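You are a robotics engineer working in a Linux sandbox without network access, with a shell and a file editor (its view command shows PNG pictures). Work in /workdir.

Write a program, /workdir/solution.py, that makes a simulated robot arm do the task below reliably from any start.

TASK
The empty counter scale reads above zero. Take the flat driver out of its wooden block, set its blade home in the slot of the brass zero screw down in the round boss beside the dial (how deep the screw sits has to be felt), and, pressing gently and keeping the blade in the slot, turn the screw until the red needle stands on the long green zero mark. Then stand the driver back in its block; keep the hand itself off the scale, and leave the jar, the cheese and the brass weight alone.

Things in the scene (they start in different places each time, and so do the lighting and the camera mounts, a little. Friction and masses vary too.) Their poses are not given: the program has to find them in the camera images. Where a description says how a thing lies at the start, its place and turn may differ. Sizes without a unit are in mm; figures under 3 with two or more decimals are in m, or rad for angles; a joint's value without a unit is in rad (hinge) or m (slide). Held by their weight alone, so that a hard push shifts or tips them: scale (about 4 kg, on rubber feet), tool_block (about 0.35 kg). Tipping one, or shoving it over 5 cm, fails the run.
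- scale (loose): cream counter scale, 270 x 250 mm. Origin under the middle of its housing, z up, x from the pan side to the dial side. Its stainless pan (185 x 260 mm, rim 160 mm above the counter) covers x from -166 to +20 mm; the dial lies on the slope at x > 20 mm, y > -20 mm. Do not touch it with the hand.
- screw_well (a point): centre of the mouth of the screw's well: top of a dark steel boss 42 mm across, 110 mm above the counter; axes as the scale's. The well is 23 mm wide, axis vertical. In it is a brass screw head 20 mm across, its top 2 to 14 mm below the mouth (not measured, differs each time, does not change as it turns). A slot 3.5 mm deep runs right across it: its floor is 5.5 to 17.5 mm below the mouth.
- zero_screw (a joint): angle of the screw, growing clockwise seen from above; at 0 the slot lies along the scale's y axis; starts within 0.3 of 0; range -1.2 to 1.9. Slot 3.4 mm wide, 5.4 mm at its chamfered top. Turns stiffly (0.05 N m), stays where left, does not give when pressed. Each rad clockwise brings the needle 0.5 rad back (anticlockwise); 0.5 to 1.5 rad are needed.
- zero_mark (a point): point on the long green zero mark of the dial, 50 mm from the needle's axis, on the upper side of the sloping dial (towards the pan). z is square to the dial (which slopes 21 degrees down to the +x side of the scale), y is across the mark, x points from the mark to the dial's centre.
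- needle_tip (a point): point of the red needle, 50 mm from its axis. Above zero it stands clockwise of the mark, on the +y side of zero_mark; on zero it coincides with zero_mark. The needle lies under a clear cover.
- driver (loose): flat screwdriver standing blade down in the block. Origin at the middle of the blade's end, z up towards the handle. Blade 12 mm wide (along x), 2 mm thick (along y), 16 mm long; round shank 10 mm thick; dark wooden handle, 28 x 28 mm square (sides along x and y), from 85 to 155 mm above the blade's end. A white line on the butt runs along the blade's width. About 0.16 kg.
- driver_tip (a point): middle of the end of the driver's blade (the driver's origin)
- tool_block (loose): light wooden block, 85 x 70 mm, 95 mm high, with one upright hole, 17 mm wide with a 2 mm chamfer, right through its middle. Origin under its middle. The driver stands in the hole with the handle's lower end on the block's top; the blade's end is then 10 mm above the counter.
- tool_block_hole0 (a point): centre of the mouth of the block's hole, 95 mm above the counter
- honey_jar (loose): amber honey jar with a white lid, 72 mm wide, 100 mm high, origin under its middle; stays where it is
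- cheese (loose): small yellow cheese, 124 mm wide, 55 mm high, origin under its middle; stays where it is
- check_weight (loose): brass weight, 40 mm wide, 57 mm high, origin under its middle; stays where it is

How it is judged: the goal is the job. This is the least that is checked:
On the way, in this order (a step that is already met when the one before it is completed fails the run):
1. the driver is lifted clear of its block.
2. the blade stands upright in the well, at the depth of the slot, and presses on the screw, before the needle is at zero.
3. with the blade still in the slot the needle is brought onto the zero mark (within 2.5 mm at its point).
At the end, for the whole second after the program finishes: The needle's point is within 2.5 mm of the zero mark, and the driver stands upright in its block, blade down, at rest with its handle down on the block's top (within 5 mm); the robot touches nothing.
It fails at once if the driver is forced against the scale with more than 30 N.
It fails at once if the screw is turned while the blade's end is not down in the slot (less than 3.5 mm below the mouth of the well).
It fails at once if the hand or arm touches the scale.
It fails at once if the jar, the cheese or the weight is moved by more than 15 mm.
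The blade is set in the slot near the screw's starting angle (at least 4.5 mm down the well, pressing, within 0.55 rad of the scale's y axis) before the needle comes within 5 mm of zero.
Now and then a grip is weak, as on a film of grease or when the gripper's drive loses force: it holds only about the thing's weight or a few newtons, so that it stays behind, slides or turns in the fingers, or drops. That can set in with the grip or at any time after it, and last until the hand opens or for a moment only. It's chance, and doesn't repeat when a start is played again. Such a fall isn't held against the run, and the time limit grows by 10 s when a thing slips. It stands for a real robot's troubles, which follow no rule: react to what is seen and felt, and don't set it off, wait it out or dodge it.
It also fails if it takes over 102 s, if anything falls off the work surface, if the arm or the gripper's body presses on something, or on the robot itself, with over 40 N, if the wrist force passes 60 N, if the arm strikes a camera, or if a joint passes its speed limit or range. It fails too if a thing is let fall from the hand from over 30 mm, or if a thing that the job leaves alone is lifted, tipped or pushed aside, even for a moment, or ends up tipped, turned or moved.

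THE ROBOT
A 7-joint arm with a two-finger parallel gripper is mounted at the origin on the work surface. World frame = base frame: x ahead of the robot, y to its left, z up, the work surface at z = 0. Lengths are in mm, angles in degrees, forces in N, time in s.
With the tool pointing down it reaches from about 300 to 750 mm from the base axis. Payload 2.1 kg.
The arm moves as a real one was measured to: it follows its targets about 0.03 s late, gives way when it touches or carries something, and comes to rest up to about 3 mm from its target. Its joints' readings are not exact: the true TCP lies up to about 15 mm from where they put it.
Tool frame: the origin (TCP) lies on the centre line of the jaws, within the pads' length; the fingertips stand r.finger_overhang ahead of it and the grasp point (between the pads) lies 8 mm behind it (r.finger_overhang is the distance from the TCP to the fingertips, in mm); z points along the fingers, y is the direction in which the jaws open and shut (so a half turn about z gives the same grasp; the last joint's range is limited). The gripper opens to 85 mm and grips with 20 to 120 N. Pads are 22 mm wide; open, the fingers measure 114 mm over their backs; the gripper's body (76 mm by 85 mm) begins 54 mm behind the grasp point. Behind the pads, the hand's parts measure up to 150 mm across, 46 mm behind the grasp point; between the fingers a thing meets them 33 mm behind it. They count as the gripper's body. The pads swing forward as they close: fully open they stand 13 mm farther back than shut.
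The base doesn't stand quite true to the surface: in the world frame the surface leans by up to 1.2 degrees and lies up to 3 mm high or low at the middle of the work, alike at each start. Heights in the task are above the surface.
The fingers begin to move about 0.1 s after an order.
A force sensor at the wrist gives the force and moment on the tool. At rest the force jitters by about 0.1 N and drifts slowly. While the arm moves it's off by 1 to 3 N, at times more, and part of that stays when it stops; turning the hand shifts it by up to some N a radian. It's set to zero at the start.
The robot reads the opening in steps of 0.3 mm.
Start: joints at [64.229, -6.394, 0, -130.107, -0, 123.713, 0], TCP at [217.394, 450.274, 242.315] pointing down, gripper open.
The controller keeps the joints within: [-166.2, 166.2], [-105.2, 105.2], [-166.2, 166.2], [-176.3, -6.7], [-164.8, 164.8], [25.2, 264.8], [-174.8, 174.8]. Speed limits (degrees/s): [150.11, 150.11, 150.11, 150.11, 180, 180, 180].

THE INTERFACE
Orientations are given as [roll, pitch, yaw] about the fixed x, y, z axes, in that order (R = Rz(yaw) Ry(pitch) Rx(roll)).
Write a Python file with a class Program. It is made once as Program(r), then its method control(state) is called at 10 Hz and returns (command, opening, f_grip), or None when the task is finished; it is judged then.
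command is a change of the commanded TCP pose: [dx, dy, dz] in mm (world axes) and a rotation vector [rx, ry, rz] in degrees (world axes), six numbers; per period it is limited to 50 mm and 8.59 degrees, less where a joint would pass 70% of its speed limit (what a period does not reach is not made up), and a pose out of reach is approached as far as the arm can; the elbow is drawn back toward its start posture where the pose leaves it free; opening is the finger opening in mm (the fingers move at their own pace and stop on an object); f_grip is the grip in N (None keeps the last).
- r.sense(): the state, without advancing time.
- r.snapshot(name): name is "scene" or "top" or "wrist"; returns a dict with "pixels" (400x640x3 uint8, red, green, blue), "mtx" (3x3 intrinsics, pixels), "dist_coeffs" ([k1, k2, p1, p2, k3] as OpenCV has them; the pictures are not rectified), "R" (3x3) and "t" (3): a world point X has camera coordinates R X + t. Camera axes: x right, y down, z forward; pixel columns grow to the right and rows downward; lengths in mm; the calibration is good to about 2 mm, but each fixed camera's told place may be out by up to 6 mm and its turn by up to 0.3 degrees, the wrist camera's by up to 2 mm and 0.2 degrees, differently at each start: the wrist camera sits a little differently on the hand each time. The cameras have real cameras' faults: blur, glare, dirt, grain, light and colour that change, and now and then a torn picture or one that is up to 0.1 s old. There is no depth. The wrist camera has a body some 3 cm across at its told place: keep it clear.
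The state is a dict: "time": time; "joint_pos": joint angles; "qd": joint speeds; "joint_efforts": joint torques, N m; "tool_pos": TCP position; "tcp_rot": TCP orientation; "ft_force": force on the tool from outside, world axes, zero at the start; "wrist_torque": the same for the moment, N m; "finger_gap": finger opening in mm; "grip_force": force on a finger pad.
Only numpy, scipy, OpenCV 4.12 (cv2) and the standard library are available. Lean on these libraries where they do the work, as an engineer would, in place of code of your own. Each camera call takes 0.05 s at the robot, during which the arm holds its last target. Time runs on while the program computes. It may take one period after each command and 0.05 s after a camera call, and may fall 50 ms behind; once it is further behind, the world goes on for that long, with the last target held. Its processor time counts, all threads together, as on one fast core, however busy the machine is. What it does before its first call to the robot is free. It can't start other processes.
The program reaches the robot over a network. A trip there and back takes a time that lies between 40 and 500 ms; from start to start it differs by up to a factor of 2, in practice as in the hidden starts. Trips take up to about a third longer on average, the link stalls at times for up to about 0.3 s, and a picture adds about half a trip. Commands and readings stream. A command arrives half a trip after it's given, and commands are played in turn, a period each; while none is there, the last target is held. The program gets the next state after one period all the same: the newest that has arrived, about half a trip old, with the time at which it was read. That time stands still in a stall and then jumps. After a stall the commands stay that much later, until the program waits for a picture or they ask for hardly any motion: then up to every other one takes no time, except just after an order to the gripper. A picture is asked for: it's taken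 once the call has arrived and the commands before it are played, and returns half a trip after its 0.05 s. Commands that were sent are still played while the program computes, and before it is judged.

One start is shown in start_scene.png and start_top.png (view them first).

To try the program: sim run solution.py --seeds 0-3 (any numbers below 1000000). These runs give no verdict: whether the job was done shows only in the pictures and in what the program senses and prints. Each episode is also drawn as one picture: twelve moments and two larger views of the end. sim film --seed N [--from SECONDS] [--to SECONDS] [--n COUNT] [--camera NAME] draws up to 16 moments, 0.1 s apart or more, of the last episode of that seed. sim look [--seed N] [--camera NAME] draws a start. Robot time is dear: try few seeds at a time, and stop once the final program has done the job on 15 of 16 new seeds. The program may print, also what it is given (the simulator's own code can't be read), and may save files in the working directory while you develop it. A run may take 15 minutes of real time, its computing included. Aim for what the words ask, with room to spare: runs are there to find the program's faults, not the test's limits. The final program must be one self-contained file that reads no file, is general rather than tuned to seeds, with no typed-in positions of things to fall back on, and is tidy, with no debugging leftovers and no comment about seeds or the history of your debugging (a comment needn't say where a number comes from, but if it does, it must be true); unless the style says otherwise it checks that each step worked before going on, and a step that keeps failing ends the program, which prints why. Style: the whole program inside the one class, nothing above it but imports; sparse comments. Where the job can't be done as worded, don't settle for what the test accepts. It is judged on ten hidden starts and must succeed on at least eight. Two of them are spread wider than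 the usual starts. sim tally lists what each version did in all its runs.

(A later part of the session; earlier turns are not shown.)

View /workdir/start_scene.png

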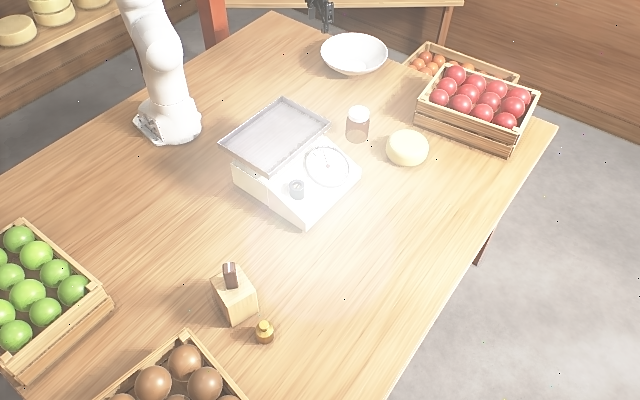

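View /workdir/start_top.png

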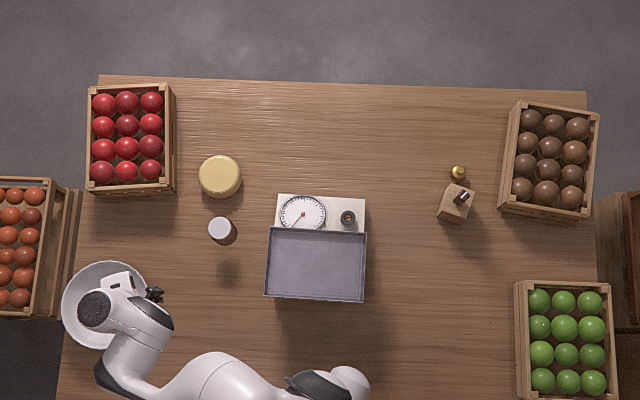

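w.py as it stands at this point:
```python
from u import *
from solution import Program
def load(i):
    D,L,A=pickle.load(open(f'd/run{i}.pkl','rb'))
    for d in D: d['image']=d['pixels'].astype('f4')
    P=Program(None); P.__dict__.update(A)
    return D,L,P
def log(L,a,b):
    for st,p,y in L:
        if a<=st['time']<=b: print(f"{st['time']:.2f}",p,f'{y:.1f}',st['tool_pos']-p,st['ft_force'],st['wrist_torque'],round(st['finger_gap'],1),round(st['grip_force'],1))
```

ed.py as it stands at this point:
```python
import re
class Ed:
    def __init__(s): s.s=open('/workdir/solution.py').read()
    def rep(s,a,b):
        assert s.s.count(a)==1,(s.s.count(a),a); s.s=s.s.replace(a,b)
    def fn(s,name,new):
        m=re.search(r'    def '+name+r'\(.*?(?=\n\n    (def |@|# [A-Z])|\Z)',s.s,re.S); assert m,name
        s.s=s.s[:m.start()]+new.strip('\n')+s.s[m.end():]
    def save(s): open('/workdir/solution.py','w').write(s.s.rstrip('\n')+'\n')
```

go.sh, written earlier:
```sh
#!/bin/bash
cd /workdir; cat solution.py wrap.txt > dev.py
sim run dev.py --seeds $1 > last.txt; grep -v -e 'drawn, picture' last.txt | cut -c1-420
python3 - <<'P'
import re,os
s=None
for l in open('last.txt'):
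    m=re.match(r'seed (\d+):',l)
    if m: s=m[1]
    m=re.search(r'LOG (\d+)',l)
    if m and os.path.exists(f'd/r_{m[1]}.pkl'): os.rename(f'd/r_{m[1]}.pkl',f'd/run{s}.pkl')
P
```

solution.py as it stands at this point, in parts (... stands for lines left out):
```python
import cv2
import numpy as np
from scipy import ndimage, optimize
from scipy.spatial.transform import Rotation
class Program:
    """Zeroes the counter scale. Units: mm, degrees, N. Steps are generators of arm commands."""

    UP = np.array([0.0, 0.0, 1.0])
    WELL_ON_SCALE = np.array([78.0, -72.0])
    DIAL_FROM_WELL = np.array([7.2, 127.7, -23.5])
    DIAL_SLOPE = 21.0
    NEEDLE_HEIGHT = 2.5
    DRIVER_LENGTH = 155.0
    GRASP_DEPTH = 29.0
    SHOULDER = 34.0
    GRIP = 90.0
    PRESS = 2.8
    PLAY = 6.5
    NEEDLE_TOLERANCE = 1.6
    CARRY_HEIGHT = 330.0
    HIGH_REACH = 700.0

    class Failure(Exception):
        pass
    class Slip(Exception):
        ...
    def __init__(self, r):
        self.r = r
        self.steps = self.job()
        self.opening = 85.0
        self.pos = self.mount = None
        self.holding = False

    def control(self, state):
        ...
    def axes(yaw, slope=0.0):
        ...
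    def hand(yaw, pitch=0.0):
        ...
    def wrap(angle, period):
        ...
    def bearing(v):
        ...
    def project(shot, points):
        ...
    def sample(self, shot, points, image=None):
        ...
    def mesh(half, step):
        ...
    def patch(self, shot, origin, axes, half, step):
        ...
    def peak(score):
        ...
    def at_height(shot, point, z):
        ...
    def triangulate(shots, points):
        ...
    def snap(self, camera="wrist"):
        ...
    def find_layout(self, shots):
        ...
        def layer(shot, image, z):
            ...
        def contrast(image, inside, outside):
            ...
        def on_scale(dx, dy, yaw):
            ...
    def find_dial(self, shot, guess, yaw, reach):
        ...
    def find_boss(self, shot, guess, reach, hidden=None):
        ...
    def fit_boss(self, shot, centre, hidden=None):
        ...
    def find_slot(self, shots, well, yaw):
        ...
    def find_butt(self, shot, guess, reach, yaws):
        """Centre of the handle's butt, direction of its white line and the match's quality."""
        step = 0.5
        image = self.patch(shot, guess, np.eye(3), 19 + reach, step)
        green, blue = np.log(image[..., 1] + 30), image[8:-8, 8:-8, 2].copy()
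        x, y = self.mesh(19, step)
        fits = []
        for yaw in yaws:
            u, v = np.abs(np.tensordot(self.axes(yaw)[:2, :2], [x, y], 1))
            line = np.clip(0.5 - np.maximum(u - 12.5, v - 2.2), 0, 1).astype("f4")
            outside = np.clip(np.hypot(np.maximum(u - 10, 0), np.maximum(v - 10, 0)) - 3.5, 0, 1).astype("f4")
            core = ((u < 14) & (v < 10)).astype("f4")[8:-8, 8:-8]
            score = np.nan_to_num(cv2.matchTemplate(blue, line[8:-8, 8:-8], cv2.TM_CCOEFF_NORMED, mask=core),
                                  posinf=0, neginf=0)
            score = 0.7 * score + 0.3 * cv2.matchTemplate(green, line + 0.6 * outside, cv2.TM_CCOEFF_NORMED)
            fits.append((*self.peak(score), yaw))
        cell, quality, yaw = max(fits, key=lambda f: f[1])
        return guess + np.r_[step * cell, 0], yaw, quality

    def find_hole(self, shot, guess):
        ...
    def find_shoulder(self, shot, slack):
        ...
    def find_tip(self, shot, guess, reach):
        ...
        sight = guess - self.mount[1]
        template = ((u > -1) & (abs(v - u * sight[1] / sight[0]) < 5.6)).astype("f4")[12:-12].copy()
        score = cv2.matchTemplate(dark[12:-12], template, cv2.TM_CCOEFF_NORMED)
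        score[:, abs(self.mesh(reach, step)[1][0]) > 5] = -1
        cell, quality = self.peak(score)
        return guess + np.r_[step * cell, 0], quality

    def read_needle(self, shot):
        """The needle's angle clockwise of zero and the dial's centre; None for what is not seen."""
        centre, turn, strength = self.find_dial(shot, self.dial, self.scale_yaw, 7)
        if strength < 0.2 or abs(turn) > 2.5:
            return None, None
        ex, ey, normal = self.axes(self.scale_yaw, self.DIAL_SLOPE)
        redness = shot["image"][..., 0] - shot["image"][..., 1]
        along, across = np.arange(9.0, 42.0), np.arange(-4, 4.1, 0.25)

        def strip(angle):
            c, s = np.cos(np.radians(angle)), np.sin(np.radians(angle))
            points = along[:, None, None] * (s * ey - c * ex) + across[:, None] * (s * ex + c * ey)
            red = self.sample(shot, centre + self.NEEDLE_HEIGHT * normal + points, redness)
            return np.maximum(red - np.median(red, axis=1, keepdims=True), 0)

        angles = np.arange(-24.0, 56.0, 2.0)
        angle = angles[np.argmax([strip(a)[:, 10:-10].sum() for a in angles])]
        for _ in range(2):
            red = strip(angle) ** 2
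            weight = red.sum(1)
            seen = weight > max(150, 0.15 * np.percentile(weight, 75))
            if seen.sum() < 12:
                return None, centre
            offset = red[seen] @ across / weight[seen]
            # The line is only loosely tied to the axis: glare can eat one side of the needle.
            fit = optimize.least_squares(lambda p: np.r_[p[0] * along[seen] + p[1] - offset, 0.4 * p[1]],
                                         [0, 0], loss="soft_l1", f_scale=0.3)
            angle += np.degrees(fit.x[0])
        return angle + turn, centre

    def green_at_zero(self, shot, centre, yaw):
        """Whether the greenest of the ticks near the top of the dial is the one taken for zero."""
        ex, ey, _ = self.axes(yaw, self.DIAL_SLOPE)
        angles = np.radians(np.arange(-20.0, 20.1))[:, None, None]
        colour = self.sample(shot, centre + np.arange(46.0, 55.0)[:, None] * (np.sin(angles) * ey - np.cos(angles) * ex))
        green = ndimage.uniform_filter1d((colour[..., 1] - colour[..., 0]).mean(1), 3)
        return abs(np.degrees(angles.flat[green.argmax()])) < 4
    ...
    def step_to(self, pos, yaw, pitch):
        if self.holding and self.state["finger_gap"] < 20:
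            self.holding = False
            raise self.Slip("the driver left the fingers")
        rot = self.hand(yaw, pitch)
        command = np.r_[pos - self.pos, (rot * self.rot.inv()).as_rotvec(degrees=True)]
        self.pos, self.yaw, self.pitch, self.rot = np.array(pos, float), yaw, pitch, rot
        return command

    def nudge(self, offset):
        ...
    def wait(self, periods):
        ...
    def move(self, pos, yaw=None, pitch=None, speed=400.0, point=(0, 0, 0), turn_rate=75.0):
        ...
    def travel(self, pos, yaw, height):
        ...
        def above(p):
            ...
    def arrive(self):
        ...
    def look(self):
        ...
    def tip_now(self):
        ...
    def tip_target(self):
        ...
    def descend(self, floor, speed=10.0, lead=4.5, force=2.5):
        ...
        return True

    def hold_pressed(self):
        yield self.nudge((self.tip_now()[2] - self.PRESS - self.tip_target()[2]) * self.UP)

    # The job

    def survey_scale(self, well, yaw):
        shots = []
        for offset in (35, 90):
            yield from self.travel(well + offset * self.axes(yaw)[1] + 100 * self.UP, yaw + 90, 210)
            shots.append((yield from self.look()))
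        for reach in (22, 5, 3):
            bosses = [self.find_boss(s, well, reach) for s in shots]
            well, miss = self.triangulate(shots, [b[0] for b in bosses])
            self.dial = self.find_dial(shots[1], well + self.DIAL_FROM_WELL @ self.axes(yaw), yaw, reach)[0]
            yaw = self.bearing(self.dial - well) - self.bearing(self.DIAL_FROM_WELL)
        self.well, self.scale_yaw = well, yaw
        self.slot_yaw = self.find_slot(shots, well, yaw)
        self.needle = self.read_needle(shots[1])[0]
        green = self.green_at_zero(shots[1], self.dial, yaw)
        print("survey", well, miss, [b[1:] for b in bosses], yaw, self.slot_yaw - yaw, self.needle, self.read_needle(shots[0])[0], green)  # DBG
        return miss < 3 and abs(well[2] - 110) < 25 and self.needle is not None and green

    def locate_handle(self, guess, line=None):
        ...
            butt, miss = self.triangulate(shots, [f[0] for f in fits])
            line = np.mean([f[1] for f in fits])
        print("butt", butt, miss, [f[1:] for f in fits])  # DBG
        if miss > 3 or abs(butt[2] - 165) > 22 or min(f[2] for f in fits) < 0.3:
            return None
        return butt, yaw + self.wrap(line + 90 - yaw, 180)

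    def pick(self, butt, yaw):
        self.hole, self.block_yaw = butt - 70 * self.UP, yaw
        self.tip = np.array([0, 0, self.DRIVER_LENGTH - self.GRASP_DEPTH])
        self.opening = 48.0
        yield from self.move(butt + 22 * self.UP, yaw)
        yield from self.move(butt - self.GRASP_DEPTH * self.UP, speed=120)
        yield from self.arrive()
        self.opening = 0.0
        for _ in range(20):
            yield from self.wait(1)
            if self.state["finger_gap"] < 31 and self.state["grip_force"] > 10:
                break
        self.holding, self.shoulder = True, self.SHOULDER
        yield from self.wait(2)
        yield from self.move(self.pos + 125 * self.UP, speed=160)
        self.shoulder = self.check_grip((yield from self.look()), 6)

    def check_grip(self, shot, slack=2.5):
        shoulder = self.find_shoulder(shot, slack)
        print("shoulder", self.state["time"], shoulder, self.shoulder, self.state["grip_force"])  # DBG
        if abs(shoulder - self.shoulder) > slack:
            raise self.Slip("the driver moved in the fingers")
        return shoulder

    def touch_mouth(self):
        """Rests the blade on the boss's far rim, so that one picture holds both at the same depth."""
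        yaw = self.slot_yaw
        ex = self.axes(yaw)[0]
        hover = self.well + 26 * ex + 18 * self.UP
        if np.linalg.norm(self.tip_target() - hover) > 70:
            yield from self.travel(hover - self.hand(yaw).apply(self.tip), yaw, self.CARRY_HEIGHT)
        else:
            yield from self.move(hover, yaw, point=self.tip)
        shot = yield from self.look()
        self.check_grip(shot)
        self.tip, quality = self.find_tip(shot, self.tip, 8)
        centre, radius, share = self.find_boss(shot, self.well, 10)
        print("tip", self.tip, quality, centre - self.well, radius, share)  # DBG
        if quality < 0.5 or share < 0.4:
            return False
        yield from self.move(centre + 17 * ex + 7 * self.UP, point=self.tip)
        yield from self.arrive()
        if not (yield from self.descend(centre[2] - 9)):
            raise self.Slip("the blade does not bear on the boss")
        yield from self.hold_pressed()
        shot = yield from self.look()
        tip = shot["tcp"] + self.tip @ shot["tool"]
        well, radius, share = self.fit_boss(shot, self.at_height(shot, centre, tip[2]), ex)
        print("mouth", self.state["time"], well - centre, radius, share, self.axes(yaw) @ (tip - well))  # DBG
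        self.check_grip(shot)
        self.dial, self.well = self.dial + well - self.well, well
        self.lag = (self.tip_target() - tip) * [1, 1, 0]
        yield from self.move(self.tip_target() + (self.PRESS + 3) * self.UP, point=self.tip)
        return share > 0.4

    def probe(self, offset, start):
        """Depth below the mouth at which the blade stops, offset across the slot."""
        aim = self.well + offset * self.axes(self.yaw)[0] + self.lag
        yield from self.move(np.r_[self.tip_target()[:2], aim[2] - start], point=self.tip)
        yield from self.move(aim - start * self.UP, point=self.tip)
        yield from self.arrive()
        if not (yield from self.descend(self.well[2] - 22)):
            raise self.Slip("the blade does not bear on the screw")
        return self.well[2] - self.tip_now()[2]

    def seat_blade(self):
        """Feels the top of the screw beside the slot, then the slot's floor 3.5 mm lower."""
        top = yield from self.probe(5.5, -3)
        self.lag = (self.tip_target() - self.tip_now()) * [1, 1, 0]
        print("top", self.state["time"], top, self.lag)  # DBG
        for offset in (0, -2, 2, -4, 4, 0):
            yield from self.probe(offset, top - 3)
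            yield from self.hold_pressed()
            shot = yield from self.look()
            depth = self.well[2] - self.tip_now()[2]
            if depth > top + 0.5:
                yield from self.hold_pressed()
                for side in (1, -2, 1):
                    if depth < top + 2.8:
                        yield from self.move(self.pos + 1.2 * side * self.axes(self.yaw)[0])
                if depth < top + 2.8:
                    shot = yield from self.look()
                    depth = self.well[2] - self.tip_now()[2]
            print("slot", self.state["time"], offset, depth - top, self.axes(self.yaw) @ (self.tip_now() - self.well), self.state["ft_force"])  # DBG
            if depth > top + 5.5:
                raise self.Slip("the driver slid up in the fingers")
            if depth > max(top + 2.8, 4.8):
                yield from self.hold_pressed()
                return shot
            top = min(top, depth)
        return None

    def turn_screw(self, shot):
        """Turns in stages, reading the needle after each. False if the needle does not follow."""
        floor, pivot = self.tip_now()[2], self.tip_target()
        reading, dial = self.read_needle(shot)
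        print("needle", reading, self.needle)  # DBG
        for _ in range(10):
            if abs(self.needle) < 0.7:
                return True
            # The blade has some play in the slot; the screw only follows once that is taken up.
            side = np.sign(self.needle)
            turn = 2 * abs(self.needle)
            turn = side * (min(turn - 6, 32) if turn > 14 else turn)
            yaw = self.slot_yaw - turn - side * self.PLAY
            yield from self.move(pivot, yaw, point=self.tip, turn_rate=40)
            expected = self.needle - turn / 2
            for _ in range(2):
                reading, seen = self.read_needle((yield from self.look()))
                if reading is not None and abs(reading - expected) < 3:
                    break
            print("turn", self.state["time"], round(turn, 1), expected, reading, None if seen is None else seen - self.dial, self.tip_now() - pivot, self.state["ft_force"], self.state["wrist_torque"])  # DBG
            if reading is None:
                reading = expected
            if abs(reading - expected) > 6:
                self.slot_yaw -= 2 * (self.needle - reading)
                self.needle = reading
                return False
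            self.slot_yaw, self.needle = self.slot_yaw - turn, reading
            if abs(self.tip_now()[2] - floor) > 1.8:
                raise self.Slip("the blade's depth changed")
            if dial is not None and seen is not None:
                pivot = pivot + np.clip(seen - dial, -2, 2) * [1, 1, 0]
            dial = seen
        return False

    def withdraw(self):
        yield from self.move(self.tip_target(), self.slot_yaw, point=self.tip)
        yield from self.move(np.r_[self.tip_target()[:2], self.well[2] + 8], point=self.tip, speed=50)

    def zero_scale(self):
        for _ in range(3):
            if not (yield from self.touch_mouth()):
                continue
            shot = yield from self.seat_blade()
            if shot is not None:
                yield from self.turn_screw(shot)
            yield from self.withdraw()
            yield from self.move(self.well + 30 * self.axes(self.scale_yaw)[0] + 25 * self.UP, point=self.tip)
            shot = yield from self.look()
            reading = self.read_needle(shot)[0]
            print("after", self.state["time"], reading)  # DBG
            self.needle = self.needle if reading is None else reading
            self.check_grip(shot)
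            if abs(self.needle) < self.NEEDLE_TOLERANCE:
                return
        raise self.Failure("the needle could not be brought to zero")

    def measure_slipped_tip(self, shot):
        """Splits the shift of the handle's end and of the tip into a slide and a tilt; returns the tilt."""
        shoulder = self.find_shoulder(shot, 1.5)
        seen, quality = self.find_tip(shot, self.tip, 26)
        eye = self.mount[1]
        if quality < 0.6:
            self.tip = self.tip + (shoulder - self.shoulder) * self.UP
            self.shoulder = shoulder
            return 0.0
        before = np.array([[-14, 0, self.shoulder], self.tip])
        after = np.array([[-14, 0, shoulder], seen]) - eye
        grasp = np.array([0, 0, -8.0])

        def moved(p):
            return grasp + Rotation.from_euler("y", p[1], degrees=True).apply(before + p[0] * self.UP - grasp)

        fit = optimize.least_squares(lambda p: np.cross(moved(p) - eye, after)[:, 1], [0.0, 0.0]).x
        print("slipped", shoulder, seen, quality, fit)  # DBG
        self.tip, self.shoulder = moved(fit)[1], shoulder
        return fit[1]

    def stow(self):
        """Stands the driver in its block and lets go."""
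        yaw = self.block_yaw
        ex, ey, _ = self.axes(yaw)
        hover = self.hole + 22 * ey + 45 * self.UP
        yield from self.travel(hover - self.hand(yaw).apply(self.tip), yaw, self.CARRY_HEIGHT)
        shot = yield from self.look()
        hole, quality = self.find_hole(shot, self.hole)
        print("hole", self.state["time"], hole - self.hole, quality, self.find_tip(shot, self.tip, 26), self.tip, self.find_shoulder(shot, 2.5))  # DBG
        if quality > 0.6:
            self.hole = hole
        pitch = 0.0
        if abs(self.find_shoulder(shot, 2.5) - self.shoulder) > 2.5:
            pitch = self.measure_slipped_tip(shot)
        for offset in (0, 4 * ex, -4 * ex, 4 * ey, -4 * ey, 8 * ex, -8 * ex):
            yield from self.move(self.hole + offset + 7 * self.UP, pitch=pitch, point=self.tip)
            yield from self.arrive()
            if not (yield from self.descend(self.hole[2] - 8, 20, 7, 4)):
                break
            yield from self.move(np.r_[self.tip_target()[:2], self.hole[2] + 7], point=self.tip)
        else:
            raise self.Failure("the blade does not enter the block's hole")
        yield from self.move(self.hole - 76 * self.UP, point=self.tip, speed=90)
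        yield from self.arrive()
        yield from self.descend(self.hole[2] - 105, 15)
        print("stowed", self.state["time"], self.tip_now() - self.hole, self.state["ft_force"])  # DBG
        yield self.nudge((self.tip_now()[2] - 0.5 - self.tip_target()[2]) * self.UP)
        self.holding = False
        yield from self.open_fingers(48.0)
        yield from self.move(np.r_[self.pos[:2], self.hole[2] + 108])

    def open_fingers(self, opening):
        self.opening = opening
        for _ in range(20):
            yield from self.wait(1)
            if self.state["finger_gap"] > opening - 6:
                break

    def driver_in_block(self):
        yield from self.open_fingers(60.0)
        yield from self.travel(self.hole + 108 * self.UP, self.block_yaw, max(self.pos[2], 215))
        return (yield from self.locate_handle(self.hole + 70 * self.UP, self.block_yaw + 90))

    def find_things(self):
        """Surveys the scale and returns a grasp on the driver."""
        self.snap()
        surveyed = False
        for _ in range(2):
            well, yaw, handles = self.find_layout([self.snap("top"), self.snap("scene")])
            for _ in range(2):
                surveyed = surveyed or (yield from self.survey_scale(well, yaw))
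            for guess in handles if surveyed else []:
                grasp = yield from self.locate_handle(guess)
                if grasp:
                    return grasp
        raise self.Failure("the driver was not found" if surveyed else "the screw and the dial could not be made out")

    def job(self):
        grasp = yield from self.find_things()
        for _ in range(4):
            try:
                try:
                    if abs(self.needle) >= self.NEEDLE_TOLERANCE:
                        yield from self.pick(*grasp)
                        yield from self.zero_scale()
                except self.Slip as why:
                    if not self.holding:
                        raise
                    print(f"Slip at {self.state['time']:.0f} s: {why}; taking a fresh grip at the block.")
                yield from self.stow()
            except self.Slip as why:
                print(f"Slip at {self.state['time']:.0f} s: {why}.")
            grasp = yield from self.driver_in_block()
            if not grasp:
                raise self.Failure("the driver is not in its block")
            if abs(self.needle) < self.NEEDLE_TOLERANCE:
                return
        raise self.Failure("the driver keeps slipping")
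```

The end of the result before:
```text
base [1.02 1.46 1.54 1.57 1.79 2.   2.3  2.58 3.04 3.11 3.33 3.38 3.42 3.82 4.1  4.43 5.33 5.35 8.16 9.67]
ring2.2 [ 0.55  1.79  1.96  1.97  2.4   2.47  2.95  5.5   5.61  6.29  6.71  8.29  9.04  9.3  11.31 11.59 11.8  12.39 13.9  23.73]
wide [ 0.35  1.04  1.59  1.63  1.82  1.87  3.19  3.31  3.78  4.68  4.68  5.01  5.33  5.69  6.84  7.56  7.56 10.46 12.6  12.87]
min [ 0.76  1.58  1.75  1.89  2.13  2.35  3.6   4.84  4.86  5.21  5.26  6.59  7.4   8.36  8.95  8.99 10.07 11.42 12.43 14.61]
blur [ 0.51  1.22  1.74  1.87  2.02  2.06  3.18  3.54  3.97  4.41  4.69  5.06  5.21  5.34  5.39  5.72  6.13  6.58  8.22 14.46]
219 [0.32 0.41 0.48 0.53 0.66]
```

```bash
cd /workdir; cat > bt.py <<'E'
from w import *
def feat(P,d,c,yaw):
    im=P.patch(d,c,P.axes(yaw),24,.5); u,v=np.abs(P.mesh(24,.5)); sv=P.mesh(24,.5)[1]; su=P.mesh(24,.5)[0]
    line=np.median(im[(u<10)&(v<1.3)],0); fl=[np.median(im[(u<9)&(s*sv>4)&(s*sv<11)],0) for s in (1,-1)]
    out=np.sort([np.median(im[(a*s>16)&(a*s<21)&(b<10)][:,1]) for a,b in((su,v),(sv,u)) for s in (1,-1)])
    f=np.max(fl,0)
    return [line[2]-f[2], line[2]/(line[0]+1), out[2]-f[1], (f[0]-f[1])]
rng=np.random.default_rng(0);Q=[];T=[]
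for i in range(9):
  D,L,P=load(i)
  for d in D[5:8]:
    c,y,q=P.find_butt(d,P.hole+[0,0,70],14,np.arange(0,180,8.)); T.append([q]+feat(P,d,c,y))
    for k in range(14):
      g=np.r_[d['eye'][:2]+rng.uniform(-110,110,2),165]
      px=P.project(d,g)
      if np.linalg.norm(g[:2]-P.hole[:2])>70 and 30<px[1]<250:
        c,y,q=P.find_butt(d,g,30,np.arange(0,180,8.)); Q.append([q]+feat(P,d,c,y))
T=np.array(T);Q=np.array(Q);print(T)
ok=(Q[:,1]>20)&(Q[:,2]>.75)&(Q[:,3]>10)&(Q[:,0]>.3);print(len(Q),ok.sum(),Q[ok])
E
python3 bt.py
```

```text
[[  0.39  59.64   1.    11.84  11.84]
 [  0.53  71.18   1.    17.53  17.53]
 [  0.46  86.16   1.    33.89  33.89]
 [  0.62 110.94   1.    88.    30.33]
 [  0.73 138.65   1.   111.44  50.58]
 [  0.43  93.75   1.    23.9   30.45]
 [  0.73 130.06   1.   113.18  38.27]
 [  0.84 180.96   1.   153.31  42.82]
 [  0.78 179.78   1.    81.42  44.29]
 [  0.77 195.62   1.   173.01  50.91]
 [  0.79 199.08   1.   175.48  50.81]
 [  0.73 181.49   0.92 107.34  43.25]
 [  0.75 180.42   1.   146.53  46.73]
 [  0.77 175.12   1.   140.34  47.17]
 [  0.77 190.72   1.   100.69  48.64]
 [  0.89 196.22   1.   166.08  57.73]
 [  0.87 201.43   1.   171.31  57.32]
 [  0.84 186.18   1.   111.32  60.12]
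 [  0.73 185.64   0.96 116.15  28.21]
 [  0.85 205.02   1.   130.65  33.31]
 [  0.77 208.97   0.99  86.41  33.61]
 [  0.76 146.81   1.   130.71  32.09]
 [  0.77 153.07   1.   132.98  34.48]
 [  0.75 169.5    1.    68.99  34.82]
 [  0.79 195.74   1.   137.2   59.35]
 [  0.82 212.01   0.94 167.66  47.83]
 [  0.68 192.12   1.    97.93  56.84]]
111 9 [[  0.54 102.43   1.    69.98  65.12]
 [  0.52 100.27   1.    46.42  26.92]
 [  0.52  24.12   0.78  12.64  22.08]
 [  0.51  24.45   0.77  11.48  25.1 ]
 [  0.51 106.61   0.95 158.92  28.93]
 [  0.51  97.83   0.95  82.89  17.82]
 [  0.51 122.31   1.    10.74  27.89]
 [  0.51 122.82   1.    11.38  27.48]
 [  0.61 163.     1.    33.89  55.69]]
```

```bash
cd /workdir; python3 - <<'E'
from ed import *
e=Ed()
e.rep('''        return guess + np.r_[step * cell, 0], yaw, quality
''','''        centre = guess + np.r_[step * cell, 0]
        image, (u, v) = self.patch(shot, centre, self.axes(yaw), 10, step), self.mesh(10, step)
        line, *flanks = (np.median(image[part], 0) for part in (abs(v) < 1.3, v > 4, v < -4))
        white = line[2] > 0.78 * line[0] and line[2] > np.max(flanks, 0)[2] + 30
        return centre, yaw, quality if white else 0.0
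''')
e.fn('read_needle','''
    def read_needle(self, shot):
        """The needle's angle clockwise of zero and the dial's centre; None for what is not seen."""
        centre, turn, strength = self.find_dial(shot, self.dial, self.scale_yaw, 7)
        if strength < 0.2 or abs(turn) > 2.5:
            return None, None
        ex, ey, normal = self.axes(self.scale_yaw, self.DIAL_SLOPE)
        redness = shot["image"][..., 0] - shot["image"][..., 1]
        along, across = np.arange(14.0, 45.0), np.arange(-6, 6.1, 0.1)

        def strip(angle):
            c, s = np.cos(np.radians(angle)), np.sin(np.radians(angle))
            points = along[:, None, None] * (s * ey - c * ex) + across[:, None] * (s * ex + c * ey)
            red = self.sample(shot, centre + self.NEEDLE_HEIGHT * normal + points, redness)
            return np.maximum(red - np.median(red, axis=1, keepdims=True), 0)

        angles = np.arange(-24.0, 56.0, 2.0)
        angle = angles[np.argmax([strip(a)[:, abs(across) < 1.5].sum() for a in angles])]
        for _ in range(3):
            red = strip(angle)
            height = red.max(1)
            if (height > 6).sum() < 10:
                return None, centre
            profile = (height * along) @ red
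            left, right = across[profile > profile.max() / 2][[0, -1]]
            if right - left > 6:
                return None, centre
            # In glare only the side that faces the camera shows, so a thin needle is widened from it.
            middle = left + max(right - left, self.NEEDLE_WIDTH) / 2
            angle += np.degrees(middle / np.average(along, weights=height ** 2 * along))
        return angle + turn, centre
''')
e.rep("    NEEDLE_HEIGHT = 2.5\n","    NEEDLE_HEIGHT = 1.8\n    NEEDLE_WIDTH = 2.8\n")
e.rep("PLAY = 6.5","PLAY = 11.0")
e.rep("    GRIP = 90.0\n","    GRIP = 90.0\n    WEAK_GRIP = 40.0\n")
e.rep("self.holding = False\n\n    def control","self.holding = self.firm = False\n\n    def control")
e.rep('''            raise self.Slip("the driver left the fingers")
''','''            raise self.Slip("the driver left the fingers")
        if self.holding and self.firm and self.state["grip_force"] < self.WEAK_GRIP:
            raise self.Slip("the grip lost its force")
''')
s=e.s
s=s[:s.index("    def pick(")]+'''    def pick(self, butt, yaw):
        self.hole, self.block_yaw = butt - 70 * self.UP, yaw
        self.tip, self.lean = np.array([0, 0, self.DRIVER_LENGTH - self.GRASP_DEPTH]), 0.0
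        self.shoulder = self.SHOULDER
        self.opening = 48.0
        yield from self.move(butt + 22 * self.UP, yaw)
        yield from self.move(butt - self.GRASP_DEPTH * self.UP, speed=120)
        yield from self.arrive()
        yield from self.close_fingers()
        self.holding = self.firm = True
        yield from self.wait(2)
        yield from self.move(self.pos + 125 * self.UP, speed=160)
        shoulder = self.find_shoulder((yield from self.look()), 6)
        print("picked", self.state["time"], shoulder)  # DBG
        if abs(shoulder - self.SHOULDER) > 6:
            print("The driver slid while it was lifted; taking a fresh grip.")
            self.tip, self.shoulder = self.tip + (shoulder - self.SHOULDER) * self.UP, shoulder
            yield from self.stow()
        self.shoulder = shoulder

    def follow_slip(self, shot):
        """Updates the driver's place in the hand if it has slid or tilted there."""
        shoulder = self.find_shoulder(shot, 2.5)
        print("shoulder", self.state["time"], shoulder, self.shoulder)  # DBG
        if abs(shoulder - self.shoulder) <= 2.5:
            return
        seen, quality = self.find_tip(shot, self.tip, 26)
        eye, grasp = self.mount[1], -8 * self.UP
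        before = np.array([[-14, 0, self.shoulder], self.tip])
        sights = np.array([[-14, 0, shoulder], seen]) - eye

        def moved(change):
            return grasp + Rotation.from_euler("y", change[1], degrees=True).apply(before + change[0] * self.UP - grasp)

        change = [shoulder - self.shoulder, 0.0]
        if quality > 0.7:
            change = optimize.least_squares(lambda c: np.cross(moved(c) - eye, sights)[:, 1], change).x
        print(f"The driver has slid {change[0]:.0f} mm and tilted {change[1]:.0f} degrees in the fingers.")
        self.tip, self.shoulder, self.lean = moved(change)[1], shoulder, self.lean + change[1]

    def touch_mouth(self, shot):
        """Rests the blade on the boss's far rim, so that one picture holds both at the same depth."""
        ex = self.axes(self.yaw)[0]
        tip, quality = self.find_tip(shot, self.tip, 9)
        centre, radius, share = self.find_boss(shot, self.well, 10)
        print("tip", tip, quality, centre - self.well, radius, share)  # DBG
        if quality < 0.55 or share < 0.4:
            return False
        self.tip = tip
        yield from self.move(centre + 17 * ex + 11 * self.UP, point=self.tip)
        yield from self.arrive()
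        if not (yield from self.descend(centre[2] - 12, 14)):
            raise self.Slip("the blade does not bear on the boss")
        yield from self.hold_pressed()
        shot = yield from self.look()
        tip = shot["tcp"] + self.tip @ shot["tool"]
        well, radius, share = self.fit_boss(shot, self.at_height(shot, centre, tip[2]), ex)
        print("mouth", self.state["time"], well - centre, radius, share, self.axes(self.yaw) @ (tip - well))  # DBG
        if abs(self.find_shoulder(shot, 2.5) - self.shoulder) > 2.5:
            raise self.Slip("the driver slid up in the fingers")
        self.lag = (self.tip_target() - tip) * [1, 1, 0]
        yield from self.move(self.tip_target() + (self.PRESS + 3) * self.UP, point=self.tip)
        if share < 0.4:
            return False
        self.dial, self.well = self.dial + well - self.well, well
        return True

    def probe(self, offset, start):
        """Depth below the mouth at which the blade stops, offset across the slot."""
        aim = self.well + offset * self.axes(self.yaw)[0] + self.lag - start * self.UP
        yield from self.move(np.r_[self.tip_target()[:2], aim[2]], point=self.tip)
        yield from self.move(aim, point=self.tip)
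        yield from self.arrive()
        if not (yield from self.descend(self.well[2] - 22)):
            raise self.Slip("the blade does not bear on the screw")
        return self.well[2] - self.tip_now()[2]

    def seat_blade(self):
        """Feels the top of the screw beside the slot, then the slot's floor 3.5 mm lower."""
        top = yield from self.probe(5.5, -3)
        self.lag = (self.tip_target() - self.tip_now()) * [1, 1, 0]
        print("top", self.state["time"], top, self.lag)  # DBG
        for offset in (0, -2, 2, -4, 4, 0):
            yield from self.probe(offset, top - 3)
            yield from self.hold_pressed()
            shot = yield from self.look()
            depth = self.well[2] - self.tip_now()[2]
            if top + 0.7 < depth < top + 3:
                # Caught on the chamfer: a small sideways shake lets the blade drop.
                yield from self.hold_pressed()
                for side in (1.2, -2.4, 1.2):
                    yield from self.move(self.pos + side * self.axes(self.yaw)[0])
                shot = yield from self.look()
                depth = self.well[2] - self.tip_now()[2]
            print("slot", self.state["time"], offset, depth - top, self.axes(self.yaw) @ (self.tip_now() - self.well), self.state["ft_force"])  # DBG
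            if depth > top + 5.5:
                raise self.Slip("the driver slid up in the fingers")
            if depth > max(top + 3, 4.8):
                yield from self.hold_pressed()
                return shot
            top = min(top, depth)
        return None

    def set_needle(self, angle):
        self.slot_yaw, self.needle = self.slot_yaw - 2 * (self.needle - angle), angle

    def turn_screw(self, shot):
        """Turns in stages and reads the needle after each, until it is on zero or does not follow."""
        floor, pivot = self.tip_now()[2], self.tip_target()
        reading, dial = self.read_needle(shot)
        print("needle", reading, self.needle)  # DBG
        side = 0
        for _ in range(9):
            if abs(self.needle) < 0.6 or abs(self.slot_yaw - self.yaw) > 32:
                return
            # The blade has play in the slot, to be taken up at first and at each reversal.
            yaw = self.yaw if side == np.sign(self.needle) else self.slot_yaw - np.sign(self.needle) * self.PLAY
            side, turn = np.sign(self.needle), 2 * abs(self.needle)
            turn = side * (min(turn - 7, 32) if turn > 14 else turn)
            yield from self.move(pivot, yaw - turn, point=self.tip, turn_rate=45)
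            expected = self.needle - turn / 2
            for _ in range(2):
                reading, seen = self.read_needle((yield from self.look()))
                if reading is not None and abs(reading - expected) < 4:
                    break
            print("turn", self.state["time"], round(turn, 1), expected, reading, self.tip_now() - pivot, self.state["ft_force"], self.state["wrist_torque"])  # DBG
            self.set_needle(expected if reading is None else reading)
            if abs(self.tip_now()[2] - floor) > 1.8:
                raise self.Slip("the blade's depth changed")
            # The dial's apparent shift shows how far the turn has carried the tip off the screw's axis.
            if dial is not None and seen is not None:
                pivot = pivot + np.clip(seen - dial, -2, 2) * [1, 1, 0]
            dial = seen

    def withdraw(self):
        """Lifts the blade out and reads the needle again with the screw left alone."""
        yield from self.move(self.tip_target(), self.yaw + np.clip(self.slot_yaw - self.yaw, -7, 7), point=self.tip)
        yield from self.move(np.r_[self.tip_target()[:2], self.well[2] + 10], point=self.tip, speed=60)
        front = self.axes(self.scale_yaw)[0]
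        for reach, yaw in ((30, self.yaw), (45, self.scale_yaw - 35)):
            yield from self.move(self.well + reach * front + 25 * self.UP, yaw, point=self.tip)
            reading = self.read_needle((yield from self.look()))[0]
            print("after", self.state["time"], reading)  # DBG
            if reading is not None:
                self.set_needle(reading)
                return
        print("The needle cannot be seen; going by the hand's turn since its last reading.")

    def zero_scale(self):
        shot = yield from self.carry(self.well + 29 * self.axes(self.slot_yaw)[0] + 18 * self.UP, self.slot_yaw)
        if abs(self.lean) > 3.5 or self.shoulder > self.SHOULDER + 10:
            yield from self.stow()
        elif (yield from self.touch_mouth(shot)):
            shot = yield from self.seat_blade()
            if shot is not None:
                yield from self.turn_screw(shot)
            yield from self.withdraw()

    def carry(self, tip, yaw):
        """Brings the tip to a place; returns a picture from there."""
        pos = tip - self.hand(yaw).apply(self.tip)
        if np.linalg.norm(pos - self.pos) > 80:
            yield from self.travel(pos, yaw, self.CARRY_HEIGHT)
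        else:
            yield from self.move(pos, yaw, 0.0)
        shot = yield from self.look()
        self.follow_slip(shot)
        return shot

    def enter_hole(self):
        ex, ey, _ = self.axes(self.block_yaw)
        shot = yield from self.carry(self.hole + 22 * ey + 45 * self.UP, self.block_yaw)
        hole, quality = self.find_hole(shot, self.hole)
        print("hole", self.state["time"], hole - self.hole, quality, self.tip)  # DBG
        if quality > 0.65:
            self.hole = hole
        for offset in (0, 4 * ex, -4 * ex, 4 * ey, -4 * ey, 8 * ex, -8 * ex):
            yield from self.move(self.hole + offset + 8 * self.UP, pitch=self.lean, point=self.tip)
            yield from self.arrive()
            if not (yield from self.descend(self.hole[2] - 8, 20, 7, 4)):
                yield from self.move(self.hole - 76 * self.UP, point=self.tip, speed=90)
                return
            yield from self.move(np.r_[self.tip_target()[:2], self.hole[2] + 8], point=self.tip)
        raise self.Failure("the blade does not enter the block's hole")

    def in_hole(self):
        offset = self.tip_now() - self.hole
        return np.hypot(*offset[:2]) < 10 and offset[2] < -5

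    def stow(self):
        """Stands the driver in its block and lets go."""
        if not self.in_hole():
            yield from self.enter_hole()
        yield from self.arrive()
        yield from self.descend(self.hole[2] - 80, 40, 9, 4)
        yield from self.arrive()
        yield from self.descend(self.hole[2] - 105, 15)
        print("stowed", self.state["time"], self.tip_now() - self.hole, self.state["ft_force"])  # DBG
        yield self.nudge((self.tip_now()[2] - 0.5 - self.tip_target()[2]) * self.UP)
        self.holding = False
        yield from self.open_fingers(48.0)
        yield from self.move(np.r_[self.pos[:2], self.hole[2] + 108])

    def renew_grip(self):
        """After a slip: grips afresh where the driver is propped up, or else back at the block."""
        yield from self.look()
        offset = self.tip_now() - self.well
        if np.hypot(*offset[:2]) < 21 and offset[2] < 14:
            yield self.nudge((self.tip_now()[2] + 1 - self.tip_target()[2]) * self.UP)
            yield from self.look()
            if (yield from self.descend(self.well[2] - 36, 20, 6)):
                yield from self.hold_pressed()
                for periods in (1, 3):
                    self.opening = 40.0
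                    yield from self.wait(periods)
                    self.opening = 0.0
                    yield from self.wait(3)
                    yield from self.look()
                    if self.state["grip_force"] > self.WEAK_GRIP:
                        break
            yield from self.withdraw()
        self.firm = self.state["grip_force"] > self.WEAK_GRIP and not self.in_hole()
        if not self.firm:
            yield from self.stow()

    def driver_in_block(self):
        yield from self.open_fingers(60.0)
        above = self.hole + 108 * self.UP
        if np.hypot(*(above - self.pos)[:2]) > 30:
            yield from self.travel(above, self.block_yaw, 260)
        elif self.pos[2] < above[2] - 5:
            yield from self.move(np.r_[self.pos[:2], above[2]])
        grasp = yield from self.locate_handle(self.hole + 70 * self.UP, self.block_yaw + 90)
        if not grasp or abs(grasp[0][2] - self.hole[2] - 70) > 8:
            raise self.Failure("the driver is not standing in its block")
        return grasp

    def find_things(self):
        """Surveys the scale and returns a grasp on the driver."""
        self.snap()
        surveyed = False
        for _ in range(2):
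            well, yaw, handles = self.find_layout([self.snap("top"), self.snap("scene")])
            for shift in (0, 20):
                surveyed = surveyed or (yield from self.survey_scale(well, yaw, shift))
            for guess in handles if surveyed else []:
                grasp = yield from self.locate_handle(guess)
                if grasp:
                    return grasp
        raise self.Failure("the driver was not found" if surveyed else "the screw and the dial could not be made out")

    def job(self):
        grasp = yield from self.find_things()
        tries = slips = 0
        while True:
            zeroed = abs(self.needle) < self.NEEDLE_TOLERANCE
            given_up = tries >= 4 or slips >= 5
            try:
                if not self.holding:
                    if zeroed or given_up:
                        yield from self.driver_in_block()
                        break
                    grasp, found = None, grasp or (yield from self.driver_in_block())
                    yield from self.pick(*found)
                elif not self.firm:
                    yield from self.renew_grip()
                elif zeroed or given_up:
                    yield from self.stow()
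                else:
                    tries += 1
                    yield from self.zero_scale()
            except self.Slip as why:
                print(f"Slip at {self.state['time']:.0f} s: {why}.")
                self.firm, slips = False, slips + 1
        if not zeroed:
            raise self.Failure(f"the needle is {self.needle:.0f} degrees off after {tries} tries and {slips} slips")
'''
s=s.replace('''    # The job
''','''    def open_fingers(self, opening):
        self.opening = opening
        for _ in range(20):
            yield from self.wait(1)
            if self.state["finger_gap"] > opening - 6:
                break

    def close_fingers(self):
        self.opening = 0.0
        for _ in range(20):
            yield from self.wait(1)
            if self.state["finger_gap"] < 31 and self.state["grip_force"] > self.WEAK_GRIP:
                break

    # The job
''')
e.s=s
e.rep("def survey_scale(self, well, yaw):","def survey_scale(self, well, yaw, shift):")
e.rep("well + offset * self.axes(yaw)[1] + 100 * self.UP, yaw + 90, 210","well + np.array([0, offset, 100 + shift]) @ self.axes(yaw), yaw + 90 - shift, 210")
e.save()
E
./go.sh 9-16 | grep -v -e '^    shoulder' -e printed -e LOG -e butt0 | cut -c1-220
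```

```text
seed 9: ran (48.33 s, 0.78 s of it while the program computed)
  peaks (forces smoothed over 0.04 s; joint_speed as a share of its limit): {'wrist_N': 7.22, 'joint_speed': 0.45}
    survey [ 601.77 -115.67  112.92] 0.3901897458766589 [(20.931901178691323, 0.8695652173913043), (20.818051475833343, 0.7532467532467533)] 8.583310350986636 -14.0 23.925669124013137 24.048543940203174 True
    butt [558.8  255.31 174.9 ] 0.508289262375873 [(41.25, 0.8487752), (41.25, 0.72741383)]
    picked 16.55 34.0
    tip [  1.72  -2.94 126.  ] 0.92917085 [-0.56  0.61  0.  ] 20.688557687458207 0.8985507246376812
    mouth 22.9333 [-0.52 -0.11  3.29] 20.39251419806816 0.9 [17.08  1.14  0.  ]
    top 25.45 7.705316945168036 [ 0.35 -1.06 -0.  ]
    slot 28.025 0 3.9135292380683353 [  0.12   0.04 -11.62] [-2.13 -0.66  5.26]
    needle 24.04635665381573 23.925669124013137
    turn 30.2917 32.0 7.925669124013137 10.231652815623072 [0.57 1.11 2.78] [-2.66  0.26  5.63] [0.45 0.29 0.08]
    turn 31.525 13.5 3.5 3.314208001303268 [-0.37 -0.15  2.8 ] [-3.76 -1.12  5.82] [-0.23  0.59  0.08]
    turn 32.475 6.6 0.0 -0.0017231822554956422 [-1.3  -0.67  2.81] [-3.47 -1.97  5.25] [-0.52  0.56  0.08]
    after 34.475 0.24061215354133686
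    hole 37.9417 [3.95 0.65 0.  ] 0.96984977 [  1.72  -2.94 126.  ]
    stowed 42.625 [ -0.16  -0.14 -85.25] [-2.44 -1.07  2.21]
    butt [558.99 254.16 174.79] 0.14925576077538494 [(41.25000000000001, 0.85812813), (40.25000000000001, 0.73418117)]
    Done: the needle is on zero and the driver is back in its block.
seed 10: ran (52.7 s, 0.78 s of it while the program computed)
  peaks (forces smoothed over 0.04 s; joint_speed as a share of its limit): {'wrist_N': 7.99, 'joint_speed': 0.34}
    survey [ 589.98 -140.41  111.26] 0.49809265021450094 [(20.75795074233479, 0.8571428571428571), (20.905525532364436, 0.7926829268292683)] -9.226994481892902 6.0 29.584601650646434 29.982566403651944 True
    butt [ 406.74 -380.85  165.45] 0.377508120528388 [(17.5, 0.77793336), (17.0, 0.7401689)]
    picked 17.7167 32.5
    tip [  1.94   0.47 126.  ] 0.91648144 [-1.71 -3.54  0.  ] 20.691936623417075 0.9420289855072463
    mouth 24.6167 [-0.61  0.23  3.82] 20.335306778247883 0.9591836734693877 [17.1  -0.28  0.  ]
    top 27.325 8.323104171652943 [ 0.57  0.1  -0.  ]
    slot 30.2333 0 3.9276299575480778 [  0.07   0.01 -12.25] [-1.01  0.37  5.84]
    needle 28.960731586970084 29.584601650646434
    turn 32.5917 32.0 13.584601650646434 14.20416764806092 [-1.42  0.72  2.8 ] [-1.7   0.99  6.89] [0.39 0.98 0.06]
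    turn 34.225 21.4 3.5 3.3750337360260487 [-0.89 -0.09  2.84] [-0.93 -0.31  6.04] [0.   0.79 0.04]
    turn 35.3 6.8 0.0 -0.07683733932162357 [-1.19 -0.71  2.84] [-0.96 -1.37  6.01] [-0.5   0.7   0.04]
    after 37.5333 0.24131124291100148
    hole 40.8333 [ 2.87 -0.86  0.  ] 0.9184182 [  1.94   0.47 126.  ]
    stowed 46.5417 [ -0.75   1.68 -85.18] [-2.04  2.13 12.18]
    butt [ 406.65 -380.23  165.58] 0.8784090639690428 [(17.25, 0.7915779), (17.25, 0.73514616)]
    Done: the needle is on zero and the driver is back in its block.
seed 11: ran (55.55 s, 0.88 s of it while the program computed)
  peaks (forces smoothed over 0.04 s; joint_speed as a share of its limit): {'wrist_N': 7.56, 'joint_speed': 0.35}
    survey [508.45 -46.89 110.97] 0.2581088543146316 [(20.724774558484103, 0.8656716417910447), (20.720137317948442, 0.8083333333333333)] -12.674912081677647 -2.0 24.249339491128804 24.690537871562654 True
    butt [342.33 425.05 172.06] 0.08758965821406642 [(155.0, 0.87122446), (155.5, 0.7996667)]
    picked 16.6333 32.5
    tip [  4.22  -0.13 126.  ] 0.9391946 [ 1.38 -1.68  0.  ] 20.59435025186338 1.0
    mouth 24.4917 [-0.64 -0.12  3.08] 20.32293305778502 1.0 [17.27 -0.17 -0.  ]
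    top 27.6 10.692340790650476 [ 0.69  0.23 -0.  ]
    slot 30.5667 0 3.8836756289169756 [  0.3   -0.01 -14.58] [-2.28  0.51  6.57]
    needle 23.599519072696317 24.249339491128804
    turn 33.025 32.0 8.249339491128804 9.976687545511771 [-0.08 -0.21  2.85] [-1.2   0.22  5.57] [-0.25  0.13  0.06]
    turn 34.4167 13.0 3.5 4.065557077697288 [-0.49 -0.51  2.83] [-2.01 -0.68  6.05] [-0.57  0.51  0.05]
    turn 35.625 8.1 0.0 -0.006550820319032924 [-0.74 -0.65  2.83] [-2.   -0.4   6.01] [-0.58  0.58  0.06]
    after 37.95 -0.06253368061622358
    hole 42.8667 [3.55 0.98 0.  ] 0.96078396 [  4.22  -0.13 126.  ]
    stowed 49.2583 [  0.06  -0.03 -85.26] [-0.98 -0.61  3.58]
    butt [343.07 422.72 171.49] 0.09130457867210968 [(155.25, 0.8850731), (156.25, 0.8365693)]
    Done: the needle is on zero and the driver is back in its block.
seed 12: ran (61.83 s, 1.09 s of it while the program computed)
  peaks (forces smoothed over 0.04 s; joint_speed as a share of its limit): {'wrist_N': 7.11, 'joint_speed': 0.59}
    survey [492.38  59.28 111.33] 0.18216692504212062 [(20.874236640066563, 0.9), (21.079018417476824, 0.782051282051282)] -8.388383311357188 -15.0 23.300788267772614 23.778653274189562 True
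    butt [ 430.93 -389.54  166.52] 0.031339063626279175 [(138.0, 0.79705787), (138.5, 0.7545497)]
    picked 20.9917 33.5
    tip [  1.72   2.25 126.  ] 0.9250277 [-1.21 -0.82  0.  ] 20.65506542862909 0.9565217391304348
    mouth 28.2167 [-0.66  0.76  3.56] 20.456293650290604 1.0 [17.13  0.18  0.  ]
    top 31.7417 11.51352783813283 [ 0.7  -0.85 -0.  ]
    slot 34.925 0 3.8995636541842487 [  0.15  -0.01 -15.41] [-1.25  0.28  6.18]
    needle 22.77108080748083 23.300788267772614
    turn 37.425 32.0 7.300788267772614 8.719461960372696 [-0.16  1.7   2.81] [-0.34  1.48  5.42] [0.33 0.14 0.06]
    turn 38.5167 10.4 3.5 3.469720269009494 [-0.97  0.46  2.8 ] [-1.79 -0.18  6.52] [-0.3   0.68  0.08]
    turn 39.625 6.9 0.0 0.28315965217776173 [-1.44  0.13  2.8 ] [-2.06 -0.26  6.81] [-0.37  0.85  0.07]
    after 41.7917 0.4093548560540582
    hole 46.3167 [ 2.9  -2.25  0.  ] 0.92656535 [  1.72   2.25 126.  ]
    stowed 52.45 [  0.62   1.09 -84.97] [-1.17  1.04  3.91]
    butt [ 432.08 -388.04  166.52] 1.0229060110207047 [(137.75, 0.7351668), (137.75, 0.73260754)]
    Done: the needle is on zero and the driver is back in its block.
seed 13: ran (49.77 s, 1.09 s of it while the program computed)
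  peaks (forces smoothed over 0.04 s; joint_speed as a share of its limit): {'wrist_N': 7.39, 'joint_speed': 0.36}
    survey [699.24 -95.91 107.28] 5.090032675410772 [(22.982487888357, 0.7142857142857143), (21.50542772767985, 0.3698630136986301)] -8.099573731073562 -15.0 15.605385363475854 15.381203600912894 True
    survey [703.96 -97.8  116.2 ] 0.37564539278223985 [(21.245657185598052, 0.7746478873239436), (21.058069962434015, 0.7948717948717948)] -6.020773986257481 -17.0 15.302322915939435 15.303074516393355 True
    butt [ 518.35 -281.9   169.2 ] 0.19067843678625596 [(171.0, 0.7601103), (169.5, 0.75718606)]
    picked 19.1333 34.0
    tip [ -0.05  -3.32 126.  ] 0.9313819 [0.68 0.99 0.  ] 20.773478197230034 0.9710144927536232
    mouth 25.775 [-0.43  0.2   2.93] 20.503344707562405 1.0 [17.15 -0.1  -0.  ]
    top 28.2667 8.258842688339243 [ 0.55 -0.05 -0.  ]
    slot 30.8833 0 3.860546839103421 [  0.05  -0.02 -12.12] [0.1  0.86 5.51]
    needle 14.52990675070496 15.302322915939435
    turn 32.8333 23.6 3.5 5.304908360496447 [0.57 0.61 2.84] [1.58 0.63 5.25] [ 0.07  0.12 -0.  ]
    turn 33.8583 10.6 0.0 -0.10650387594014651 [-0.44 -0.37  2.91] [ 0.89 -0.38  4.71] [-0.27  0.29  0.  ]
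    after 35.8167 0.05401945031903749
    hole 38.8417 [ 3.99 -0.79  0.  ] 0.92664874 [ -0.05  -3.32 126.  ]
    stowed 43.7833 [ -0.33   1.65 -85.32] [1.34 0.55 2.83]
    butt [ 517.95 -281.87  169.36] 0.4286825448799754 [(-9.249999999999986, 0.7691877), (-11.249999999999986, 0.73049545)]
    Done: the needle is on zero and the driver is back in its block.
seed 14: ran (51.44 s, 0.89 s of it while the program computed)
  peaks (forces smoothed over 0.04 s; joint_speed as a share of its limit): {'wrist_N': 7.0, 'joint_speed': 0.41}
    survey [631.15 -13.57 115.12] 0.4198053442118712 [(20.79174263785976, 0.9571428571428572), (20.831245406988778, 0.92)] 10.992895105723946 15.0 33.335644413726534 33.326062221861804 True
    butt [597.46 375.82 176.79] 0.04533498151557839 [(20.25, 0.82203376), (21.75, 0.7869048)]
    picked 14.575 34.0
    tip [  0.06   1.85 126.  ] 0.92789054 [ 0.06 -0.77  0.  ] 20.53153695920487 0.927536231884058
    mouth 21.575 [-0.44  0.02  2.  ] 20.125615812515512 0.9 [17.34  0.45 -0.  ]
    top 24.575 11.674232506343458 [ 0.11 -0.85 -0.  ]
    slot 27.1667 0 3.8300756487439003 [  0.03   0.02 -15.5 ] [-0.98  0.03  5.06]
    needle 33.089177512365104 33.335644413726534
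    turn 29.6 32.0 17.335644413726534 18.29742291748977 [0.22 0.56 2.83] [-0.27  0.42  4.78] [0.13 0.06 0.05]
    turn 31.325 29.6 3.5 3.7252962639604137 [ 0.57 -0.72  2.81] [-0.08 -1.09  4.71] [-0.45 -0.07  0.06]
    turn 32.4417 7.5 0.0 -0.1762331873179365 [ 0.22 -1.82  2.8 ] [-0.8  -1.74  5.06] [-0.86  0.21  0.07]
    after 34.7 0.0762057331249284
    hole 39.8333 [ 5.12 -0.57  0.  ] 0.87472075 [  0.06   1.85 126.  ]
    stowed 45.5417 [  0.66  -0.04 -84.97] [-0.82 -0.8   3.09]
    butt [599.61 374.08 176.66] 0.21276121544400792 [(201.75, 0.8323691), (202.25, 0.78996885)]
    Done: the needle is on zero and the driver is back in its block.
seed 15: ran (17.64 s, 1.27 s of it while the program computed)
  peaks (forces smoothed over 0.04 s; joint_speed as a share of its limit): {'wrist_N': 3.05, 'joint_speed': 0.36}
    survey [ 568.33 -129.98   89.4 ] 6.199992469037531 [(22.980629221450133, 0.7536231884057971), (22.908637137563296, 0.45)] -14.390869334861407 -13.0 None None True
    survey [ 570.28 -134.12  100.93] 4.834930081068947 [(21.819883997850866, 0.9285714285714286), (21.39286706221719, 0.3625)] -13.597039487133884 -7.0 23.025104097066095 23.08417313836627 True
    survey [ 568.51 -130.79   91.59] 6.418175904981636 [(22.602512518655658, 0.9264705882352942), (22.20381996604268, 0.4024390243902439)] -14.26632945907079 -9.0 23.664361594481772 None True
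    survey [ 569.89 -134.32  102.63] 5.1526324120786615 [(21.61716406891453, 0.9420289855072463), (21.34273553963082, 0.38095238095238093)] -13.73499244004708 -8.0 22.727976735802294 23.093283654025637 True
    Stopped: the screw and the dial could not be made out
seed 16: ran (56.44 s, 1.06 s of it while the program computed)
  peaks (forces smoothed over 0.04 s; joint_speed as a share of its limit): {'wrist_N': 6.68, 'joint_speed': 0.33}
    survey [722.18  10.37 119.67] 0.1935684866000652 [(20.68759796076504, 0.9701492537313433), (20.749250315365366, 0.8969072164948454)] -3.603674377523774 3.0 34.18941711978267 34.466202795505396 True
    butt [ 507.19 -386.13  169.86] 0.6191459841198751 [(176.0, 0.69506085), (175.5, 0.57694155)]
    picked 19.2667 34.0
    tip [  0.87  -1.17 126.  ] 0.9260731 [-0.2  -1.68  0.  ] 20.58357559266886 0.8695652173913043
    mouth 26.975 [-0.49  0.52  1.97] 19.895005074091674 0.92 [17.35 -0.59  0.  ]
    top 29.3667 5.9721462836440935 [ 0.54  0.12 -0.  ]
    slot 32.2833 0 3.9869409590678657 [ 0.34 -0.01 -9.96] [-2.49  0.5   5.73]
    needle 33.826963666672285 34.18941711978267
    turn 34.7917 32.0 18.189417119782668 18.661908973374953 [-0.31  0.57  2.82] [-3.21  1.25  6.23] [0.02 0.72 0.  ]
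    turn 36.7667 30.3 3.5 4.071750316797811 [-0.15 -0.3   2.81] [-2.06  0.99  6.2 ] [-0.28  0.32  0.01]
    turn 37.9583 8.1 0.0 0.21623384840045312 [-0.63 -1.13  2.87] [-1.57 -0.02  5.17] [-0.56  0.26  0.03]
    after 40.1583 0.4160442001517447
    hole 44.05 [ 3.08 -1.49  0.  ] 0.92465836 [  0.87  -1.17 126.  ]
    stowed 50.0667 [ -0.62   1.96 -85.36] [-2.97  3.53  6.74]
    butt [ 506.99 -386.33  169.55] 0.6989376792017618 [(-4.25, 0.74059945), (-4.25, 0.7103177)]
    Done: the needle is on zero and the driver is back in its block.
8 run
```

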